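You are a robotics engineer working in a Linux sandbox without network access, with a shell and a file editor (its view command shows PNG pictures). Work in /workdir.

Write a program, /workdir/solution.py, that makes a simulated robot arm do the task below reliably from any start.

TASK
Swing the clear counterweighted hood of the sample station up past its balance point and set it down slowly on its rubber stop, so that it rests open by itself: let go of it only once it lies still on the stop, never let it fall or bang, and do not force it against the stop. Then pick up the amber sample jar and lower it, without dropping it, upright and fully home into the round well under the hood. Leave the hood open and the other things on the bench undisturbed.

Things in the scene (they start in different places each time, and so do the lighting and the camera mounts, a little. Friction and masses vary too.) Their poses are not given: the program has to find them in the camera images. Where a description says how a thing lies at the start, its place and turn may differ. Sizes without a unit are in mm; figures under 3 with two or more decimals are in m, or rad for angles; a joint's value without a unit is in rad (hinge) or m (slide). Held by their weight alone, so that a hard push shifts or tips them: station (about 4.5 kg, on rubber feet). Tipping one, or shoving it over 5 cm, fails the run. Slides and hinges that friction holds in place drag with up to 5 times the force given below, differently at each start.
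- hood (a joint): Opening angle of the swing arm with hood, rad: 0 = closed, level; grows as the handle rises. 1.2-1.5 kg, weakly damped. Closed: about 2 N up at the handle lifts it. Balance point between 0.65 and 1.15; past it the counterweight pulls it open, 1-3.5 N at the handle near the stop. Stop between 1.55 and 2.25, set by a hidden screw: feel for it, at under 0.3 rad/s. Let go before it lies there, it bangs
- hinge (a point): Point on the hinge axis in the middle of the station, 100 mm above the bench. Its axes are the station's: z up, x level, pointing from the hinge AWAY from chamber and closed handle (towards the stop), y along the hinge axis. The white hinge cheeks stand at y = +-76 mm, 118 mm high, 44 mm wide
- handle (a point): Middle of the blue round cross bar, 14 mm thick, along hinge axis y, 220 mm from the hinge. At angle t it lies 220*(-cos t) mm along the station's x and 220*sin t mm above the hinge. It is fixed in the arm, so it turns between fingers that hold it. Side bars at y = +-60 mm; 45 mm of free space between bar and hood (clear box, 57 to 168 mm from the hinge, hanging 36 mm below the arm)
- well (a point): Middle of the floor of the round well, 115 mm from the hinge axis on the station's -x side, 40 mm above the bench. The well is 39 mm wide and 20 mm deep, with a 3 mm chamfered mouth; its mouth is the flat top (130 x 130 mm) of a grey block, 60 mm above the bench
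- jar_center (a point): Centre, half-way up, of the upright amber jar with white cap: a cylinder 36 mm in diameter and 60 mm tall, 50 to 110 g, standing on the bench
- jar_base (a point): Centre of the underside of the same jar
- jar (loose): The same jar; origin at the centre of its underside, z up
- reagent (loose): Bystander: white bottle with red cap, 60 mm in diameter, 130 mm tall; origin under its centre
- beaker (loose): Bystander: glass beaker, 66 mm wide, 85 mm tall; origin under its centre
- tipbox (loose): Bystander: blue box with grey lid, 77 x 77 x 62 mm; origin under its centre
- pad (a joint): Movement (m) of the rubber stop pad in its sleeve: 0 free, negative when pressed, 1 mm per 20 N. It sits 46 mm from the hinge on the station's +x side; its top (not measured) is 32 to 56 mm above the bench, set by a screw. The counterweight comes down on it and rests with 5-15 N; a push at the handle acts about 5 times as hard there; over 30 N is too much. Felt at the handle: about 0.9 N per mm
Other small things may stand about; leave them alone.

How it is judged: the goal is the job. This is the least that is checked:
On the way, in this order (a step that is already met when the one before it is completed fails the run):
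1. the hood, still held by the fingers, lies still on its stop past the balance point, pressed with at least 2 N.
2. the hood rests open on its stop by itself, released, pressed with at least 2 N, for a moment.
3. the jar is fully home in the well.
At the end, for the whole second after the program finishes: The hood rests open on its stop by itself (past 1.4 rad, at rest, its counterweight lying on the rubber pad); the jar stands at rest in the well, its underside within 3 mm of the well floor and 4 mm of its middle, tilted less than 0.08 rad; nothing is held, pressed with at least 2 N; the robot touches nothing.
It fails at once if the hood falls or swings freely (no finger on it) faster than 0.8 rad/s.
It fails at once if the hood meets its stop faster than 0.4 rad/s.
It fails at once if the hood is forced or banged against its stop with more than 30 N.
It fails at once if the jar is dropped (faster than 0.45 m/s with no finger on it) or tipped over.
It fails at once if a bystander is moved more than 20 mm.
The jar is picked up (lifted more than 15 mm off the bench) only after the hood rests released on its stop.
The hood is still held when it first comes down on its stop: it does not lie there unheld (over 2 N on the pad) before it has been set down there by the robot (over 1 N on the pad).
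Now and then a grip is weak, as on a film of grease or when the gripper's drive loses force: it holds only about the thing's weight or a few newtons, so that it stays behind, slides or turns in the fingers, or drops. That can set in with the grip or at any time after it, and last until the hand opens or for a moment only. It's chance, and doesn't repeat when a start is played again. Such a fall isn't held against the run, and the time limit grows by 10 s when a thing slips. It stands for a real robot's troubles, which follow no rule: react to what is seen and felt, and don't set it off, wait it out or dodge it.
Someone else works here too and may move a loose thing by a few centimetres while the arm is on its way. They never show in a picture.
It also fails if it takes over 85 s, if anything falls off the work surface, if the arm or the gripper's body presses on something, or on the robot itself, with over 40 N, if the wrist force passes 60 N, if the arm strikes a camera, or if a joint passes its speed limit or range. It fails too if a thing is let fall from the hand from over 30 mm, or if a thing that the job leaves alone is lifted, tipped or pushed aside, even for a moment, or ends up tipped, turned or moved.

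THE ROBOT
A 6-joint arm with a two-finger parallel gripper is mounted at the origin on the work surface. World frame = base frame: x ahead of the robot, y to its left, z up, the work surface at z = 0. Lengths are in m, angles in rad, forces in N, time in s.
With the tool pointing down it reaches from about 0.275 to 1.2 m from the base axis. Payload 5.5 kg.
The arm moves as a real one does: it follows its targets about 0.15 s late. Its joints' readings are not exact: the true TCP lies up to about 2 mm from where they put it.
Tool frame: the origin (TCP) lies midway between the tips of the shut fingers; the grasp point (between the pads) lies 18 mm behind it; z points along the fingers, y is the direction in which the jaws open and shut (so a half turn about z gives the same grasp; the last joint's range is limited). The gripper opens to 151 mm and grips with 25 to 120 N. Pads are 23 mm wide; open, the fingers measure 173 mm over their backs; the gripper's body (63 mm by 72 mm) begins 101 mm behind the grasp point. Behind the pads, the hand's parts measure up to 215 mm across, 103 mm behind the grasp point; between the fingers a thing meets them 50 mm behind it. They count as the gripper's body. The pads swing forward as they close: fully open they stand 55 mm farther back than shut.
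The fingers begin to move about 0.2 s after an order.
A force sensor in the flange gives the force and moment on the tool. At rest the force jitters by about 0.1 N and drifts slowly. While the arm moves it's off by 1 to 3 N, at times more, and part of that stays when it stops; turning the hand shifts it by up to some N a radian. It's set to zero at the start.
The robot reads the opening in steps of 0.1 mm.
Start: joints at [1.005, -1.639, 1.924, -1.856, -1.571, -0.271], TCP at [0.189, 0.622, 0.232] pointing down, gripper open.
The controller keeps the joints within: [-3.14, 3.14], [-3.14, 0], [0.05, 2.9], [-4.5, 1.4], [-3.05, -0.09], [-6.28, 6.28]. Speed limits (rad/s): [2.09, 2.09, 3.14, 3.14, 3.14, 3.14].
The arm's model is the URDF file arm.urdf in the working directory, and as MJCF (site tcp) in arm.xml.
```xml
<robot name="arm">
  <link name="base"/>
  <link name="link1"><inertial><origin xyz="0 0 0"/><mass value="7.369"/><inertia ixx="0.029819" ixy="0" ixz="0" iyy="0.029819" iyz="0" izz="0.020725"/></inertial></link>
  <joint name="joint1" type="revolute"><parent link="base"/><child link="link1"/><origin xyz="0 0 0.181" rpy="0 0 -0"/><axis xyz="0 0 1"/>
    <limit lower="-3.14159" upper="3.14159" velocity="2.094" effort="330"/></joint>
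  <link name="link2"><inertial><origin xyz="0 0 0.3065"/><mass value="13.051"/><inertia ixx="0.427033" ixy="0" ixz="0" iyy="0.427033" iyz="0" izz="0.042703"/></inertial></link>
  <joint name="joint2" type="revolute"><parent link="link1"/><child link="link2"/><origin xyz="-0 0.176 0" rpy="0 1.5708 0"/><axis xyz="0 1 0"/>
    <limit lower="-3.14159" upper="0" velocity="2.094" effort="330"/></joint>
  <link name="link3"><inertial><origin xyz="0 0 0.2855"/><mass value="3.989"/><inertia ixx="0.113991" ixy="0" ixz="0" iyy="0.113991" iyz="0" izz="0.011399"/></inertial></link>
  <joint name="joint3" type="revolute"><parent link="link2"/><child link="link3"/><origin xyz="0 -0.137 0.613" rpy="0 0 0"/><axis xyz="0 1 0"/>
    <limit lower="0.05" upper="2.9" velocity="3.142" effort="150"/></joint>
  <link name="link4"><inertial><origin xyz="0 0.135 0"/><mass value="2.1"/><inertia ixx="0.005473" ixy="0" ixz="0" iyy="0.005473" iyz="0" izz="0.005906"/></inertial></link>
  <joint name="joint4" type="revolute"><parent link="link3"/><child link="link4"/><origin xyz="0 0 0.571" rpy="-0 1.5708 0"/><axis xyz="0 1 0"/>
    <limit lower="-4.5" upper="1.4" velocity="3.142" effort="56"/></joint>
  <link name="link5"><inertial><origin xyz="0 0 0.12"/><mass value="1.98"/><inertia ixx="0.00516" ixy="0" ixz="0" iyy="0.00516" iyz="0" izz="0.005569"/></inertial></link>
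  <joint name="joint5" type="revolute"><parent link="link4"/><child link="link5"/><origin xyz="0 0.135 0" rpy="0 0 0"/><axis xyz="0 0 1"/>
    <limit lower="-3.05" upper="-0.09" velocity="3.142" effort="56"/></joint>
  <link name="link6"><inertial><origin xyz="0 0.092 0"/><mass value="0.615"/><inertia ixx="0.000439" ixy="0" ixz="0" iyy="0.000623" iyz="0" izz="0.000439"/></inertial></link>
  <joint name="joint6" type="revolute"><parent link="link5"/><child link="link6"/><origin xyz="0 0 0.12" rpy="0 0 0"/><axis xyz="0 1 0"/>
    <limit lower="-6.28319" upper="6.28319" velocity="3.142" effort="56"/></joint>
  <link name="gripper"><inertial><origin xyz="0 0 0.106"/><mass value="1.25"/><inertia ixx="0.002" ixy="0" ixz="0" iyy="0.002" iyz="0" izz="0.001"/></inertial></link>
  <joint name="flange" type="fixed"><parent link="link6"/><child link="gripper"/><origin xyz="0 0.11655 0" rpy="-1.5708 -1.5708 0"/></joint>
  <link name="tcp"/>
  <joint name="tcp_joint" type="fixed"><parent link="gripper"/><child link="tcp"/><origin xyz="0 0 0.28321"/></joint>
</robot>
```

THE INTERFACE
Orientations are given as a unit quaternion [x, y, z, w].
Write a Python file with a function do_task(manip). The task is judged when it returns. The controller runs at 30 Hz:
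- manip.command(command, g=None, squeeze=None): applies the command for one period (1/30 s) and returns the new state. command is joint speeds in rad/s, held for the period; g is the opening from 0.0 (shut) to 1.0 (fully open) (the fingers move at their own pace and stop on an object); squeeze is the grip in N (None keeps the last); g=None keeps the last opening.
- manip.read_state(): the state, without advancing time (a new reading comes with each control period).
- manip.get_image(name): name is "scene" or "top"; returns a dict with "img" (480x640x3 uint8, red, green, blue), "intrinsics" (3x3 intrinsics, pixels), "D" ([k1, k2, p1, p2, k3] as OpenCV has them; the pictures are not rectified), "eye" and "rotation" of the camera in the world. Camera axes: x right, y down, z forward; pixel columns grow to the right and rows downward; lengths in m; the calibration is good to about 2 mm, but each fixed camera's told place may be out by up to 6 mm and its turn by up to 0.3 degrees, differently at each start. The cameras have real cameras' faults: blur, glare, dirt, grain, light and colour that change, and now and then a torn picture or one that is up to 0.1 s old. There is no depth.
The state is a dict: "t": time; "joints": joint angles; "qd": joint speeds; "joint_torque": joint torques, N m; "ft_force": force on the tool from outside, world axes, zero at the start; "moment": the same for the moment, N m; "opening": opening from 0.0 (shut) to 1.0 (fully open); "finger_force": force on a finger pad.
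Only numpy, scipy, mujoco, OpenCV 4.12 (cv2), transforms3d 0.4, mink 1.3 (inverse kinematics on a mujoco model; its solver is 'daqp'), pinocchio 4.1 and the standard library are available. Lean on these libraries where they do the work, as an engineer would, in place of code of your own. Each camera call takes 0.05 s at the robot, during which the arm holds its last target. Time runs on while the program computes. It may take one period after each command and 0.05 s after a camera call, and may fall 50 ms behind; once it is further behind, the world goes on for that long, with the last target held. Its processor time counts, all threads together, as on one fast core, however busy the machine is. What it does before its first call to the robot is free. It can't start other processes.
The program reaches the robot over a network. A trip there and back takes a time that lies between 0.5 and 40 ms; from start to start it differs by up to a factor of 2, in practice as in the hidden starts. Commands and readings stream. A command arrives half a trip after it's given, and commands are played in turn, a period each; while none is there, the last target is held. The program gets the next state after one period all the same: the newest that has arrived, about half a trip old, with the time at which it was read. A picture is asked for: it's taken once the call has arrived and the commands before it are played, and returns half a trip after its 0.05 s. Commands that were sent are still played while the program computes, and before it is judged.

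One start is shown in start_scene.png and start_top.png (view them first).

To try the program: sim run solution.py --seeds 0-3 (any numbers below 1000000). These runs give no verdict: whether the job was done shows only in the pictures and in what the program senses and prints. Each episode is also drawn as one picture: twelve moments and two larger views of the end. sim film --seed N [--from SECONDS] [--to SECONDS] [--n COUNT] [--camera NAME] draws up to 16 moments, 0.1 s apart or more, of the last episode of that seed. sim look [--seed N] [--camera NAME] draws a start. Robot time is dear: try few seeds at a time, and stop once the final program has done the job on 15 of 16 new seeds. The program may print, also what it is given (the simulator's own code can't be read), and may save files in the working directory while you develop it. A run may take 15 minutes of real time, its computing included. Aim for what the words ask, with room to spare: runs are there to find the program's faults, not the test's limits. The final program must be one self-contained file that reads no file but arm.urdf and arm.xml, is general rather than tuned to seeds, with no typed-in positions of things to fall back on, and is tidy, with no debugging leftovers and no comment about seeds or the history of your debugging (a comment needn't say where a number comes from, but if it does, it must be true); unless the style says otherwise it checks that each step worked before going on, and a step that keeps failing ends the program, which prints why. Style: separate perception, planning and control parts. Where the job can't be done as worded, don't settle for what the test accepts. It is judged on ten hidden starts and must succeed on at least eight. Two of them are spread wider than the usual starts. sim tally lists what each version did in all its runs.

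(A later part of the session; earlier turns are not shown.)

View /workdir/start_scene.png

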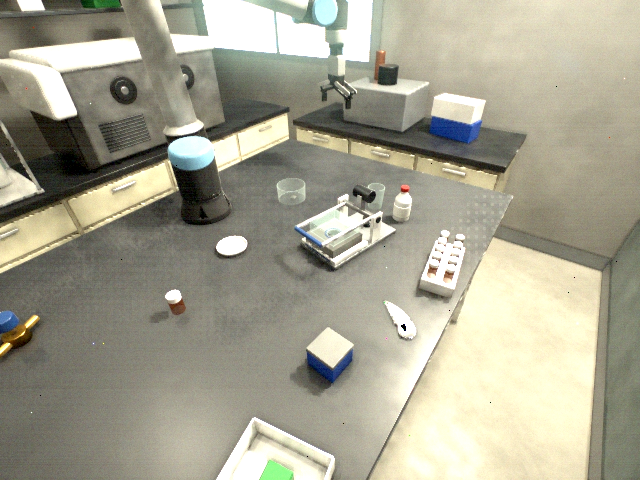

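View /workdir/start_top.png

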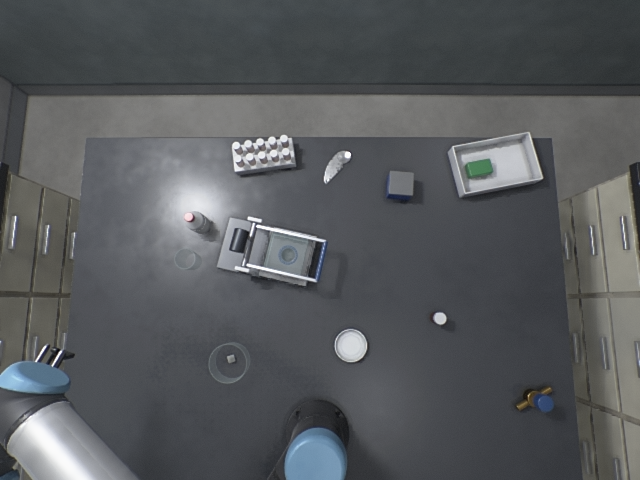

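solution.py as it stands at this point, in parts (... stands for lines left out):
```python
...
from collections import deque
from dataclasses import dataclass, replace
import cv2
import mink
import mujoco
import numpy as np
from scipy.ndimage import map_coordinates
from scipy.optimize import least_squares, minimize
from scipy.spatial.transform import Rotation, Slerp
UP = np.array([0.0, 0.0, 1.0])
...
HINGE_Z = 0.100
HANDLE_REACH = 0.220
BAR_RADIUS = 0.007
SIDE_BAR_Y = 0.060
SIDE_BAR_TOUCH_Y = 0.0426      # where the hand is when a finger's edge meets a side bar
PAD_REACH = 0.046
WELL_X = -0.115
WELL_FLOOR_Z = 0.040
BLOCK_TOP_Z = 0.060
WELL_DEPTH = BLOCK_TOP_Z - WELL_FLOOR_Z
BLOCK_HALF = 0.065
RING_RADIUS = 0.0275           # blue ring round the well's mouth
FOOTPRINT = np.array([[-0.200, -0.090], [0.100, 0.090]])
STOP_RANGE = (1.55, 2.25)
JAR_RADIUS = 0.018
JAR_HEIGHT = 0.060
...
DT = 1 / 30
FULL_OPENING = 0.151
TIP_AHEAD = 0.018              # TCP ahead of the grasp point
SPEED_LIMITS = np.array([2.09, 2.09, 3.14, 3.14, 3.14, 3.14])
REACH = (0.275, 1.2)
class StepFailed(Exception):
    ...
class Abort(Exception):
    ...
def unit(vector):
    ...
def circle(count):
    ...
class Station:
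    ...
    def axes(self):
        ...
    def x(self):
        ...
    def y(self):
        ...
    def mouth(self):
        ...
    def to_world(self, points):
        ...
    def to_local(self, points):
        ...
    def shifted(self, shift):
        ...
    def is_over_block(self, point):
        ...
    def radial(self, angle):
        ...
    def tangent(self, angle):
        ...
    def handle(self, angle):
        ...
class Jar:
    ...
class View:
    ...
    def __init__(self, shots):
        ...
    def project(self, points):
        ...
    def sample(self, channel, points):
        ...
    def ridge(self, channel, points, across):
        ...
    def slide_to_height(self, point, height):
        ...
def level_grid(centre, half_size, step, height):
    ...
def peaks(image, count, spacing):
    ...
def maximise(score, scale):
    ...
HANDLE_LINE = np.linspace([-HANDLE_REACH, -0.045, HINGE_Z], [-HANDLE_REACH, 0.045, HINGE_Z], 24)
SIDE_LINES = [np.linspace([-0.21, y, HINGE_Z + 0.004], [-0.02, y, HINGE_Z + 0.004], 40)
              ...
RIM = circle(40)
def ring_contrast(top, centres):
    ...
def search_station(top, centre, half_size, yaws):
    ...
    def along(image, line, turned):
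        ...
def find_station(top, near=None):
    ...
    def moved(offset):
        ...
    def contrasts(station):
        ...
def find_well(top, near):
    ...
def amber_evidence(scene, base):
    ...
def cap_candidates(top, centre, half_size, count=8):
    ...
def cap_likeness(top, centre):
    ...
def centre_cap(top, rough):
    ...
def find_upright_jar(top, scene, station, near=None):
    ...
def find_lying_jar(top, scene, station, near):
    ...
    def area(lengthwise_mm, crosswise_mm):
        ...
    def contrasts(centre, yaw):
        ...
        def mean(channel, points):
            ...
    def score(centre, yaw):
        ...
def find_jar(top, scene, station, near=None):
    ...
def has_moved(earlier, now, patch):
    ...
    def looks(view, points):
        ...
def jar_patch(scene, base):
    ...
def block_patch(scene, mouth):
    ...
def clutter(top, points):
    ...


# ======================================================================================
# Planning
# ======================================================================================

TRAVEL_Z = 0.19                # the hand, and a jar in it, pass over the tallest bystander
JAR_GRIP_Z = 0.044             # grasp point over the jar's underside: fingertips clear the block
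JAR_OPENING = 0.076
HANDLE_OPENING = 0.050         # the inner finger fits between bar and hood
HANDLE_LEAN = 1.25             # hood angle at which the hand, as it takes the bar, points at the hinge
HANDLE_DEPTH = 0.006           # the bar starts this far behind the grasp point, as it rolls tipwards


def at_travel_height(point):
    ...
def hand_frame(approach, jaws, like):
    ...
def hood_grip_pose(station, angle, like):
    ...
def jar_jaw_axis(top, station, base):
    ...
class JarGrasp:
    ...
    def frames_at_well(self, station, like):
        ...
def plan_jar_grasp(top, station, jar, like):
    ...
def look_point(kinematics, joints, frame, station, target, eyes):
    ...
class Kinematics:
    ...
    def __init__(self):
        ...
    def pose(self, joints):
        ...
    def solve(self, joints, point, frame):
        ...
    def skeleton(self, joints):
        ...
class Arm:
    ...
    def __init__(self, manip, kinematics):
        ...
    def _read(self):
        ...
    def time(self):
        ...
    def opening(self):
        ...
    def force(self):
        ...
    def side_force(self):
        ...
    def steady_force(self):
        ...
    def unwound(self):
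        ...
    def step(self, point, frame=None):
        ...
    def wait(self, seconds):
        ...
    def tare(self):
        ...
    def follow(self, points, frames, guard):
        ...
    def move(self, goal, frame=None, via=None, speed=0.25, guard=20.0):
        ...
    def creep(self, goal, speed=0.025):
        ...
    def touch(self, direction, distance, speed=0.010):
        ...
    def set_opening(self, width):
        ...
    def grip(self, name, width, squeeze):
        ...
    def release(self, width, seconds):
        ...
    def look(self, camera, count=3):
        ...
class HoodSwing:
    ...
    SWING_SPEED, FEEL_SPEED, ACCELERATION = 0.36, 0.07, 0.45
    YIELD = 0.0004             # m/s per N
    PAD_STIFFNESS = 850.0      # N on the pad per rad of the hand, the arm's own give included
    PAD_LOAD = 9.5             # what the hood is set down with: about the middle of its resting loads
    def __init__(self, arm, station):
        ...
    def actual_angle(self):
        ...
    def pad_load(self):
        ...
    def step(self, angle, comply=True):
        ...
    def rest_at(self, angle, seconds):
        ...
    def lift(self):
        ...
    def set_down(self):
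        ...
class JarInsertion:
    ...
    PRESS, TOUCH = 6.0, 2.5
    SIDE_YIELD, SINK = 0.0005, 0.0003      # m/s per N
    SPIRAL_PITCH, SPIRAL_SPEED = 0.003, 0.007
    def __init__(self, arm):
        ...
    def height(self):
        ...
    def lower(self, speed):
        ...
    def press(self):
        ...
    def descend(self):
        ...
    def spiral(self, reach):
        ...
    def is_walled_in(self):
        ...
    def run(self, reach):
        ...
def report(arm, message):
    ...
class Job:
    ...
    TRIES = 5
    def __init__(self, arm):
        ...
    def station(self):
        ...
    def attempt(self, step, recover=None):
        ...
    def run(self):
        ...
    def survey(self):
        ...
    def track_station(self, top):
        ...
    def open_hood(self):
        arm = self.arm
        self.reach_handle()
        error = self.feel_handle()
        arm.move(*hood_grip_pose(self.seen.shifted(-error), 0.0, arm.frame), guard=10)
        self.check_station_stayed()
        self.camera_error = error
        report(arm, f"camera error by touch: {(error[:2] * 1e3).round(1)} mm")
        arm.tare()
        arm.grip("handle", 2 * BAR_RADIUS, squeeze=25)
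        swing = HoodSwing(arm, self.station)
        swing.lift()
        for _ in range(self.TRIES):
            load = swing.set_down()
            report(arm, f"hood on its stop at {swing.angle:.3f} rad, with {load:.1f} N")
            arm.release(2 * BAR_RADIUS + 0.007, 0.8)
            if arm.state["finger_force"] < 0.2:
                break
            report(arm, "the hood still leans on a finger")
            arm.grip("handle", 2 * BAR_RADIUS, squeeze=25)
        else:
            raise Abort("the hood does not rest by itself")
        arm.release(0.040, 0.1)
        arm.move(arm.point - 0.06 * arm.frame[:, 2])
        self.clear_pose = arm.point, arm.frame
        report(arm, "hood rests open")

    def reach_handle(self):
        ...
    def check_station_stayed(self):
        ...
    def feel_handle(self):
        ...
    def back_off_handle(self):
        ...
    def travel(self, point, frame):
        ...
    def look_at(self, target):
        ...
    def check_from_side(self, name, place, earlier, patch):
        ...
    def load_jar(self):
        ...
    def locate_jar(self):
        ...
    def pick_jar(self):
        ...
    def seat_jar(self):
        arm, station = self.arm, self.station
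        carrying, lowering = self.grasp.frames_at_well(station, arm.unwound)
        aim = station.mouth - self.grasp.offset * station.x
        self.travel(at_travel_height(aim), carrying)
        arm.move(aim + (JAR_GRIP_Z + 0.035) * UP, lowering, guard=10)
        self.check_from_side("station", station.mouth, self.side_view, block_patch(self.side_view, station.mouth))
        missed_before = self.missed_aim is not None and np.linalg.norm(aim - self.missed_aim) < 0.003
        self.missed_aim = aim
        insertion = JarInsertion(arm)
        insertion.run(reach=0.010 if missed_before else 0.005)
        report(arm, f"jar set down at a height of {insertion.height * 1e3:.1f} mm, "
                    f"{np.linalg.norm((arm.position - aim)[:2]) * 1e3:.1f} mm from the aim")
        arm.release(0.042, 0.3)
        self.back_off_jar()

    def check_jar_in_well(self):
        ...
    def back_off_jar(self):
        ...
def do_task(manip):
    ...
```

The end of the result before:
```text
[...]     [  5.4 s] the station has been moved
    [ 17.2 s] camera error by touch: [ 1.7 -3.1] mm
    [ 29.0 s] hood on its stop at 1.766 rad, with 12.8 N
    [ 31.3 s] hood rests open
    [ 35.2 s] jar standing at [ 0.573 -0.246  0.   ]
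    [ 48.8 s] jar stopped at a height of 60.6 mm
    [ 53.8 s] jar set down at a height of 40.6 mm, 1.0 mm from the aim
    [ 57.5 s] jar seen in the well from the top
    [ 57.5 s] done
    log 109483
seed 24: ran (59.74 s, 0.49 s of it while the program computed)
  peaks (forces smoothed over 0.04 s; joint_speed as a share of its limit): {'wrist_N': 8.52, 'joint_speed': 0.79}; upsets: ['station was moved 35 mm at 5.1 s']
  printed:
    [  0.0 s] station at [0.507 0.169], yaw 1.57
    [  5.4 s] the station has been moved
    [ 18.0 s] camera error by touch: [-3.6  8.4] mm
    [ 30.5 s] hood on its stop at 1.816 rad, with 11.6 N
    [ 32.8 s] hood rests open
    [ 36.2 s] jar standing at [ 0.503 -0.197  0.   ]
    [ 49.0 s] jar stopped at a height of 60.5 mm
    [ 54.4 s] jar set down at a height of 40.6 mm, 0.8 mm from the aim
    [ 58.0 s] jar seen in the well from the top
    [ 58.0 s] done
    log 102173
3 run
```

```bash
cd /workdir; python - <<'E'
s=open('solution.py').read()
def rep(a,b):
    global s
    assert s.count(a)==1,a
    s=s.replace(a,b)
rep('''        arm.move(arm.point - 0.06 * arm.frame[:, 2])
        self.clear_pose''','''        off_bar = arm.point - 0.06 * arm.frame[:, 2]
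        arm.move(np.array([off_bar[0], off_bar[1], OVER_HOOD_Z]), via=off_bar)
        self.clear_pose''')
rep("JAR_GRIP_Z = 0.044 ","OVER_HOOD_Z = 0.40             # the open fingers pass over the handle at any hood angle\nJAR_GRIP_Z = 0.044 ")
rep("reach=0.010 if missed_before else 0.005","reach=0.011 if missed_before else 0.0065")
open('solution.py','w').write(s)
E
sed -n '335,900p' solution.py; awk 'length>120' solution.py
```

```text
            return top.sample(channel, centre + points @ turn.T).mean()

        return np.array([mean(top.redness, body) - mean(top.redness, round_body),
                         mean(top.brightness, round_body) - mean(top.brightness, body),
                         mean(top.brightness, cap) - max(mean(top.brightness, side) for side in round_cap)])

    def score(centre, yaw):
        redder, darker, whiter = contrasts(centre, yaw)
        return 10 * np.sqrt(max(redder + min(darker, 0), 0) * max(whiter, 0))

    grid = level_grid(near, 0.22, 0.004, JAR_RADIUS + 0.004)
    redness = top.sample(top.redness, grid)
    blobs = cv2.GaussianBlur(redness, (0, 0), 3) - cv2.GaussianBlur(redness, (0, 0), 8)
    guesses = [(grid[peak] + 0.008 * heading, np.arctan2(heading[1], heading[0]))
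               for peak in peaks(blobs, 4, 10) for heading in circle(24)]
    centre, yaw = max(guesses, key=lambda guess: score(*guess))
    offset, _ = maximise(lambda v: score(centre + v * [1, 1, 0], yaw + v[2]), np.array([0.003, 0.003, 0.1]))
    centre, yaw = centre + offset * [1, 1, 0], yaw + offset[2]
    raised = top.slide_to_height(centre, centre[2] + BLOCK_TOP_Z)
    place = np.array([*raised[:2], BLOCK_TOP_Z]) if station.is_over_block(raised) else centre * [1, 1, 0]
    if np.any(contrasts(centre, yaw) < [0.07, 0.0, 0.1]) or amber_evidence(scene, place) < 0.8:
        return None
    return Jar(place, np.array([np.cos(yaw), np.sin(yaw), 0]))


def find_jar(top, scene, station, near=None):
    """The jar, looked for first near an earlier place."""
    jar = None
    if near is not None:
        jar = find_upright_jar(top, scene, station, near) or find_lying_jar(top, scene, station, near)
    jar = jar or find_upright_jar(top, scene, station)
    if jar is None:
        raise StepFailed("the jar is not to be seen")
    return jar


def has_moved(earlier, now, patch):
    """Is what the earlier view showed at the patch of points now clearly better matched elsewhere?"""
    def looks(view, points):
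        channels = [view.sample(view.brightness, points), 2 * view.sample(view.redness, points)]
        values = np.concatenate([c - c.mean(axis=-1, keepdims=True) for c in channels], axis=-1)
        return values / (np.linalg.norm(values, axis=-1, keepdims=True) + 1e-6)

    shifts = level_grid(np.zeros(3), 0.048, 0.004, 0.0).reshape(-1, 3)
    match = looks(now, shifts[:, None] + patch) @ looks(earlier, patch)
    stayed = match[np.linalg.norm(shifts, axis=1) < 0.005].max()
    return match.max() > max(stayed + 0.05, 0.5)


def jar_patch(scene, base):
    """Points on and round the jar's lower half, which a hand above it does not hide from the side."""
    across = unit(np.cross(base - scene.eye, UP))
    return base + np.array([a * across + h * UP for a in np.arange(-0.030, 0.031, 0.003)
                            for h in np.arange(-0.035, 0.026, 0.004)])


def block_patch(scene, mouth):
    """Points on and round the near half of the block, which a hand above it does not hide from the side."""
    points = level_grid(mouth, 0.09, 0.006, BLOCK_TOP_Z).reshape(-1, 3)
    return points[(points - mouth) @ (scene.eye - mouth) > 0]


def clutter(top, points):
    """Strength of the outlines seen at the points: next to none on the bare bench."""
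    smooth = cv2.GaussianBlur(top.brightness, (0, 0), 1)
    edges = cv2.magnitude(cv2.Sobel(smooth, -1, 1, 0), cv2.Sobel(smooth, -1, 0, 1))
    return top.sample(edges, points)


# ======================================================================================
# Planning
# ======================================================================================

TRAVEL_Z = 0.19                # the hand, and a jar in it, pass over the tallest bystander
OVER_HOOD_Z = 0.40             # the open fingers pass over the handle at any hood angle
JAR_GRIP_Z = 0.044             # grasp point over the jar's underside: fingertips clear the block
JAR_OPENING = 0.076
HANDLE_OPENING = 0.050         # the inner finger fits between bar and hood
HANDLE_LEAN = 1.25             # hood angle at which the hand, as it takes the bar, points at the hinge
HANDLE_DEPTH = 0.006           # the bar starts this far behind the grasp point, as it rolls tipwards


def at_travel_height(point):
    return np.array([point[0], point[1], TRAVEL_Z])


def hand_frame(approach, jaws, like):
    """Hand orientation with the given approach and jaw axes, the one of the two nearer to like."""
    if jaws @ like[:, 1] < 0:
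        jaws = -jaws
    return np.column_stack([np.cross(jaws, approach), jaws, approach])


def hood_grip_pose(station, angle, like):
    """Grasp point and hand orientation that hold the bar at a hood angle.

    The hand comes from above, clear of the bench, and lets the bar roll between the pads until it
    points at the hinge. From there it turns with the hood, whose pull then lies square on a pad.
    """
    blend = 0.15
    lean = max(angle, HANDLE_LEAN) + max(blend - abs(angle - HANDLE_LEAN), 0) ** 2 / (4 * blend)
    rolled = BAR_RADIUS * (angle - lean + HANDLE_LEAN)
    frame = hand_frame(-station.radial(lean), station.tangent(lean), like)
    return station.handle(angle) + (HANDLE_DEPTH - rolled) * frame[:, 2], frame


def jar_jaw_axis(top, station, base):
    """Jaw direction that keeps the fingers off the station and off other things near the jar."""
    if base[2] > 0:
        return station.y
    turns = np.radians(np.arange(-90, 90, 15))
    jaws = np.outer(np.cos(turns), station.y) + np.outer(np.sin(turns), station.x)
    along, across = (v.reshape(-1, 1, 1) for v in np.meshgrid(
        np.r_[-0.075:-0.034:0.005, 0.035:0.076:0.005], np.linspace(-0.02, 0.02, 7)))
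    swept = base + JAR_HEIGHT * UP + along * jaws + across * np.cross(UP, jaws)
    local = station.to_local(swept)[..., :2]
    on_station = np.all((local > FOOTPRINT[0]) & (local < FOOTPRINT[1]), axis=-1)
    cost = 5 * on_station.mean(axis=0) + clutter(top, swept).mean(axis=0) + 0.05 * np.abs(turns)
    return jaws[cost.argmin()]


@dataclass(frozen=True)
class JarGrasp:
    """How the jar is taken, and what that means for the hand once the jar is upright over the well."""
    point: np.ndarray
    frame: np.ndarray
    lean: float = 0.0          # of the hand from the vertical, away from the hood
    offset: float = 0.0        # of the grasp point from the jar's axis, the same way
    jaw_sense: float = 0.0     # of the jaws along the station's y; 0 if either will do

    def frames_at_well(self, station, like):
        """The hand's orientation while it carries the jar, and while it lowers it."""
        carrying = hand_frame(-UP, station.y, like)
        if self.jaw_sense * (carrying[:, 1] @ station.y) < 0:
            carrying = carrying * [-1, -1, 1]
        return carrying, Rotation.from_rotvec(-self.lean * station.y).as_matrix() @ carrying


def plan_jar_grasp(top, station, jar, like):
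    """From straight above; but a fallen jar slantwise over its cap, so that a quarter turn rights it."""
    if jar.lying_along is None:
        return JarGrasp(jar.place + JAR_GRIP_Z * UP, hand_frame(-UP, jar_jaw_axis(top, station, jar.place), like))
    slant, above_axis = np.radians(30), 0.008
    if jar.place[2] > 0 and jar.lying_along @ station.x > 0.4:
        raise Abort("the jar lies with its cap to the hood, which leaves no room for the hand")
    across = np.cross(jar.lying_along, UP)
    frame = hand_frame(-np.cos(slant) * UP - np.sin(slant) * jar.lying_along, across, like)
    point = jar.place + (JAR_GRIP_Z - JAR_HEIGHT / 2) * jar.lying_along + (JAR_RADIUS + above_axis) * UP
    return JarGrasp(point, frame, np.pi / 2 - slant, above_axis, -np.sign(frame[:, 1] @ across))


def look_point(kinematics, joints, frame, station, target, eyes):
    """A place for the hand near the target, off the open hood, from which the arm does not hide it."""
    sights = np.array([unit(eye - target) for eye in eyes])
    options = []
    for distance in (0.10, 0.14, 0.18, 0.23):
        for direction in circle(12):
            point = at_travel_height(target + distance * direction)
            x, y, _ = station.to_local(point)
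            if np.linalg.norm(point[:2]) < REACH[0] + 0.07 or (x > -0.18 and abs(y) < 0.22):
                continue
            joints = kinematics.solve(joints, point, frame)
            arm_points = kinematics.skeleton(joints)[:, None] - target
            options.append((np.linalg.norm(np.cross(arm_points, sights), axis=-1).min(), point))
        if options and max(gap for gap, _ in options) > 0.115:
            break
    if not options:
        raise Abort("there is no place to look from")
    return max(options, key=lambda option: option[0])[1]


# ======================================================================================
# Control
# ======================================================================================

class Kinematics:
    """The arm's model. Poses are those of the grasp point."""

    def __init__(self):
        self.model = mujoco.MjModel.from_xml_path("arm.xml")
        self.configuration = mink.Configuration(self.model)
        self.task = mink.FrameTask("tcp", "site", position_cost=1.0, orientation_cost=1.0)
        self.limits = [mink.ConfigurationLimit(self.model, min_distance_from_limits=0.03)]
        # The moment is read about the last joint, and includes the weight of all beyond it.
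        data, wrist = self.configuration.data, self.model.body("link6").id
        point, _ = self.pose(np.zeros(6))
        self.wrist_lever = np.linalg.norm(point - data.xpos[wrist])
        self.hand_moment = 9.81 * self.model.body_subtreemass[wrist] * np.linalg.norm(
            data.subtree_com[wrist] - data.xpos[wrist])

    def pose(self, joints):
        self.configuration.update(joints)
        tcp = self.configuration.get_transform_frame_to_world("tcp", "site")
        frame = tcp.rotation().as_matrix()
        return tcp.translation() - TIP_AHEAD * frame[:, 2], frame

    def solve(self, joints, point, frame):
        """The joint angles for a pose that are reached from the given ones by small steps."""
        self.configuration.update(joints)
        self.task.set_target(mink.SE3.from_rotation_and_translation(
            mink.SO3.from_matrix(frame), point + TIP_AHEAD * frame[:, 2]))
        for _ in range(40):
            change = mink.solve_ik(self.configuration, [self.task], 1.0, "daqp", damping=1e-6, limits=self.limits)
            largest = np.abs(change).max()
            self.configuration.integrate_inplace(change / max(1.0, largest / 0.2), 1.0)
            if largest < 0.002:
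                break
        return self.configuration.q

    def skeleton(self, joints):
        """Points along the arm from the shoulder to the hand, with the housings that jut out at the joints."""
        point, _ = self.pose(joints)
        corners = np.vstack([self.configuration.data.xpos[2:], point])
        links = [np.linspace(a - 0.055 * unit(b - a), b + 0.03 * unit(b - a), 12)
                 for a, b in zip(corners, corners[1:])]
        return np.vstack(links)


class Arm:
    """Streams hand poses to the robot. point and frame are its target, position is where it is."""

    def __init__(self, manip, kinematics):
        self.manip, self.kinematics = manip, kinematics
        self.state = manip.read_state()
        self.joints = np.array(self.state["joints"], float)
        self.point, self.frame = kinematics.pose(self.joints)
        self.jaw_order, self.squeeze = None, None
        self.holding = None
        self.readings = deque(maxlen=5)
        self.zero = np.zeros((2, 3))
        self._read()

    def _read(self):
        self.position, frame = self.kinematics.pose(self.state["joints"])
        self.approach = frame[:, 2]
        own_weight = self.kinematics.hand_moment * np.cross(self.approach, -UP)
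        self.readings.append(np.array([self.state["ft_force"], self.state["moment"] - own_weight]))

    @property
    def time(self):
        return self.state["t"]

    @property
    def opening(self):
        return self.state["opening"] * FULL_OPENING

    @property
    def force(self):
        return self.readings[-1][0] - self.zero[0]

    @property
    def side_force(self):
        """Force across the fingers, from the moment, which is far steadier than the force reading."""
        return np.cross(self.readings[-1][1] - self.zero[1], self.approach) / self.kinematics.wrist_lever

    @property
    def steady_force(self):
        return self.side_force + (self.force @ self.approach) * self.approach

    @property
    def unwound(self):
        """The hand's orientation with the last joint turned some way towards the middle of its range."""
        return self.frame @ Rotation.from_euler("z", -np.clip(0.2 * self.joints[5], -0.7, 0.7)).as_matrix()

    def step(self, point, frame=None):
        """One control period towards a pose. Raises if what is held has left the fingers."""
        self.point, self.frame = point, self.frame if frame is None else frame
        speeds = (self.kinematics.solve(self.joints, self.point, self.frame) - self.joints) / DT
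        speeds /= max(1.0, np.abs(speeds / (0.8 * SPEED_LIMITS)).max())
        self.joints = self.joints + speeds * DT
        self.state = self.manip.command(speeds, self.jaw_order, self.squeeze)
        self._read()
        if self.holding and self.opening < self.holding[1] - 0.006:
            name, self.holding = self.holding[0], None
            raise StepFailed(f"the {name} slipped out of the fingers")

    def wait(self, seconds):
        for _ in range(round(seconds / DT)):
            self.step(self.point)

    def tare(self):
        self.wait(0.3)
        self.zero = np.mean(self.readings, axis=0)

    def follow(self, points, frames, guard):
        """Run through the poses, one a period. Backs off and raises if that meets a force."""
        before, trail = np.median(self.readings, axis=0)[0], deque([self.position], maxlen=3)
        for point, frame in zip(points, frames):
            self.step(point, frame)
            trail.append(self.position)
            if np.linalg.norm(self.readings[-1][0] - before) > guard:
                self.step(trail[0])
                self.wait(0.3)
                raise StepFailed("the hand ran into something")

    def move(self, goal, frame=None, via=None, speed=0.25, guard=20.0):
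        """A smooth move at the given mean speed, curved towards via."""
        start = self.point
        via = (start + goal) / 2 if via is None else via
        ends = Rotation.from_matrix([self.frame, self.frame if frame is None else frame])
        length = (np.linalg.norm(via - start) + np.linalg.norm(goal - via) + np.linalg.norm(goal - start)) / 2
        turn = (ends[0].inv() * ends[1]).magnitude()
        duration = max(length / speed, np.sqrt(length / 0.12), turn / 0.8, 0.2)
        phase = np.linspace(0, 1, int(duration / DT) + 2)[1:, None]
        s = np.clip(phase ** 3 * (10 - 15 * phase + 6 * phase ** 2), 0, 1)
        points = (1 - s) ** 2 * start + 2 * s * (1 - s) * via + s * s * goal
        self.follow(points, Slerp([0, 1], ends)(s[:, 0]).as_matrix(), guard)

    def creep(self, goal, speed=0.025):
        """A straight move close to things, slow enough to stop gently if one is in the way."""
        count = int(np.linalg.norm(goal - self.point) / speed / DT) + 1
        self.follow(np.linspace(self.point, goal, count + 1)[1:], [self.frame] * count, guard=6.0)

    def touch(self, direction, distance, speed=0.010):
        """Move sideways until something is felt. Returns the hand's place then, or None."""
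        self.tare()
        for _ in range(int(distance / speed / DT)):
            self.step(self.point + direction * speed * DT)
            if self.side_force @ direction < -0.7:
                contact = self.position
                self.step(contact - 0.001 * direction)
                self.wait(0.25)
                return contact
        return None

    def set_opening(self, width):
        self.holding = None
        self.jaw_order = width / FULL_OPENING

    def grip(self, name, width, squeeze):
        """Close on a thing and check that it has the width it should have."""
        self.jaw_order, self.squeeze = 0.0, squeeze
        self.wait(0.35)
        for _ in range(15):
            before = self.opening
            self.wait(0.1)
            if abs(self.opening - before) < 0.0005:
                break
        if abs(self.opening - width) > 0.004:
            raise StepFailed(f"the fingers closed to {self.opening * 1e3:.0f} mm, not on the {name}")
        self.holding = (name, self.opening)

    def release(self, width, seconds):
        """Open gradually, so that what was held settles by itself."""
        for between in np.linspace(self.opening, width, round(seconds / DT)):
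            self.set_opening(between)
            self.step(self.point)
        self.wait(0.35)

    def look(self, camera, count=3):
        return View([self.manip.get_image(camera) for _ in range(count)])


class HoodSwing:
    """Leads the gripped handle along its arc, yielding to forces that are not along it."""
    SWING_SPEED, FEEL_SPEED, ACCELERATION = 0.36, 0.07, 0.45
    YIELD = 0.0004             # m/s per N
    PAD_STIFFNESS = 850.0      # N on the pad per rad of the hand, the arm's own give included
    PAD_LOAD = 9.5             # what the hood is set down with: about the middle of its resting loads

    def __init__(self, arm, station):
        self.arm, self.station = arm, station
        self.angle, self.outward, self.sideways = 0.0, 0.0, 0.0

    @property
    def actual_angle(self):
        x, _, z = self.station.to_local(self.arm.position)
        return np.arctan2(z - HINGE_Z, -x)

    @property
    def pad_load(self):
        """The hand's push along the arc as a force at the pad; only its changes mean anything."""
        return -(self.arm.side_force @ self.station.tangent(self.angle)) * HANDLE_REACH / PAD_REACH

    def step(self, angle, comply=True):
        arm, station = self.arm, self.station
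        self.angle = angle
        radial = station.radial(angle)
        if comply:
            # While the hand is not in line with the hood, leaning in lets the lower finger carry the bar.
            lean_in = 3.0 * np.sin(max(HANDLE_LEAN - angle, 0))
            self.outward = np.clip(self.outward + self.YIELD * DT * (arm.force @ radial - lean_in), -0.010, 0.006)
            self.sideways = np.clip(self.sideways + self.YIELD * DT * (arm.force @ station.y), -0.010, 0.010)
        point, frame = hood_grip_pose(station, angle, arm.frame)
        arm.step(point + self.outward * radial + self.sideways * station.y, frame)
        if np.linalg.norm(arm.force) > 35:
            raise Abort(f"the hood is jammed at {angle:.2f} rad")

    def rest_at(self, angle, seconds):
        """Go to an angle close by and return the pad load once it has settled."""
        loads = []
        for _ in range(round(seconds / DT)):
            self.step(angle, comply=False)
            loads.append(self.pad_load)
        return np.mean(loads[-4:])

    def lift(self):
        """Swing past the balance point, to just short of where the stop may be."""
        end, speed = STOP_RANGE[0] - 0.08, 0.0
        while self.angle < end:
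            braking = np.sqrt(self.FEEL_SPEED ** 2 + 2 * self.ACCELERATION * (end - self.angle))
            speed = min(speed + self.ACCELERATION * DT, self.SWING_SPEED, braking)
            self.step(self.angle + speed * DT)

    def set_down(self):
        """Creep on until the hood lies on something as springy as the pad. Returns the load on that."""
        loads = deque([self.pad_load], maxlen=8)
        while self.angle < STOP_RANGE[1] + 0.08:
            self.step(self.angle + self.FEEL_SPEED * DT)
            loads.append(self.pad_load)
            free = np.median(list(loads)[:4])
            if loads[-1] - free > 2.0:
                contact = self.actual_angle - (loads[-1] - free) / self.PAD_STIFFNESS
                light = self.rest_at(contact + (self.PAD_LOAD - 2.5) / self.PAD_STIFFNESS, 0.5) - free
                full = self.rest_at(contact + self.PAD_LOAD / self.PAD_STIFFNESS, 0.5) - free
                if full > 13.0 or (full > 4.0 and full - light > 1.2):
                    self.rest_at(self.angle, 0.7)
                    return full
                loads = deque([self.pad_load], maxlen=8)
        raise Abort("no stop was felt in the range where it should be")


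class JarInsertion:
    """Lowers the held jar into the well, following the chamfer and feeling for the floor."""
    PRESS, TOUCH = 6.0, 2.5
    SIDE_YIELD, SINK = 0.0005, 0.0003      # m/s per N
    SPIRAL_PITCH, SPIRAL_SPEED = 0.003, 0.007

    def __init__(self, arm):
        self.arm = arm

    @property
    def height(self):
        """Height of the jar's underside, if it has not slid in the fingers."""
        return self.arm.position[2] - JAR_GRIP_Z

    def lower(self, speed):
        """One period downwards, giving way to a push from the side."""
        arm = self.arm
        side = arm.steady_force * [1, 1, 0]
        arm.step(arm.point + (self.SIDE_YIELD * side * (np.linalg.norm(side) > 0.5) - speed * UP) * DT)

    def press(self):
        """Lean on what the jar has met. Returns whether that holds it up."""
        arm = self.arm
        # The target runs ahead of the lagging arm; in contact that lead would turn into force.
        arm.step(np.array([*arm.point[:2], max(arm.point[2], arm.position[2] - 0.0004)]))
        loads, heights = deque(maxlen=8), deque(maxlen=14)
        # The time is limited because a weak grip lets the fingers slide on down a stopped jar.
        for _ in range(round(1.5 / DT)):
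            self.lower(self.SINK * (self.PRESS - arm.force[2]))
            loads.append(arm.force[2])
            heights.append(self.height)
            if len(loads) == loads.maxlen and np.mean(loads) < self.TOUCH - 1:
                return False
            if len(heights) == heights.maxlen and np.mean(loads) > self.TOUCH and heights[0] - heights[-1] < 0.00015:
                break
        return True

    def descend(self):
        """Go down until the jar is stopped or must be home. Returns whether it was stopped."""
        deadline = self.arm.time + 12
        while self.height > WELL_FLOOR_Z - 0.005:
            if self.arm.time > deadline:
                raise StepFailed("the jar makes no headway")
            near_contact = min(abs(self.height - level - 0.001) for level in (BLOCK_TOP_Z, WELL_FLOOR_Z)) < 0.005
            self.lower(0.006 if near_contact else 0.012)
            if self.arm.force[2] > self.TOUCH + 1 and self.press():
                return True
        return False

    def spiral(self, reach):
        """Slide the jar lightly over the block in a widening spiral. Returns whether it dipped in."""
        arm = self.arm
        centre, level, turn = arm.point, self.height, 0.0
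        z, press = centre[2], np.mean(arm.readings, axis=0)[0, 2] - arm.zero[0, 2] - 1.0
        while self.height > level - 0.0006:
            radius = self.SPIRAL_PITCH * turn / (2 * np.pi)
            if radius > reach or np.linalg.norm(arm.steady_force[:2]) > 10:
                return False
            # Where the jar loses its support, it is let down instead of being led on.
            lacking = press - arm.force[2]
            turn += np.clip(1 - lacking / 2.5, 0, 1) * self.SPIRAL_SPEED * DT / max(radius, 0.001)
            z = min(z - self.SINK * lacking * DT, centre[2] + 0.0001)
            arm.step(np.array([centre[0] + radius * np.cos(turn), centre[1] + radius * np.sin(turn), z]))
        return True

    def is_walled_in(self):
        """Lift the jar a little and feel for the well's wall on both sides."""
        arm = self.arm
        middle = arm.point + 0.002 * UP
        arm.move(middle)
        for side in (1, -1):
            wall = arm.touch(side * arm.frame[:, 1], 0.006, speed=0.008)
            arm.move(middle)
            if wall is None:
                return False
        return True

    def run(self, reach):
        """Seat the jar, searching up to reach from where it is held."""
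        arm = self.arm
        arm.tare()
        top = BLOCK_TOP_Z
        for _ in range(3):
            stopped = self.descend()
            if stopped and abs(self.height - (top - WELL_DEPTH)) < 0.003:
                return
            report(arm, f"jar {'stopped' if stopped else 'not stopped'} at a height of {self.height * 1e3:.1f} mm")
            if abs(self.height - top) > 0.003:
                # The jar has slid in the fingers, so its height does not tell where it stands.
                walled_in = self.is_walled_in()
                stopped = self.descend()
                if walled_in:
                    return
                top = self.height
            if not stopped or not self.spiral(reach):
                break
        raise StepFailed("the jar does not go into the well")


# ======================================================================================
# Task
# ======================================================================================

def report(arm, message):
    print(f"[{arm.time:5.1f} s] {message}")


class Job:
    """The steps of the job. Poses named seen are as the top camera has them; others are the robot's."""
    TRIES = 5

    def __init__(self, arm):
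        self.arm = arm
        self.eyes = None                   # where the two cameras are
        self.seen = None                   # the station
        self.side_view = None              # the station at that place, from the scene camera
        self.camera_error = np.zeros(3)
        self.clear_pose = None             # a hand pose that leaves the bench in view
        self.jar_place = None              # where the jar was last seen or lost
        self.jar_is_near = False           # whether it is worth looking there first
        self.grasp = None
        self.missed_aim = None             # where the jar last failed to go in
        self.doubted = None                # where the side view last took a thing to have moved

    @property
    def station(self):
        return self.seen.shifted(-self.camera_error)

    def attempt(self, step, recover=None):
        for _ in range(self.TRIES):
            try:
                return step()
            except StepFailed as failure:
                report(self.arm, str(failure))
                reason = failure
            if recover:
                recover()
        raise Abort(f"after {self.TRIES} tries, {reason}")

    def run(self):
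        self.attempt(self.survey, lambda: self.arm.wait(0.5))
        self.attempt(self.open_hood, self.back_off_handle)
        self.attempt(self.load_jar, self.back_off_jar)
```

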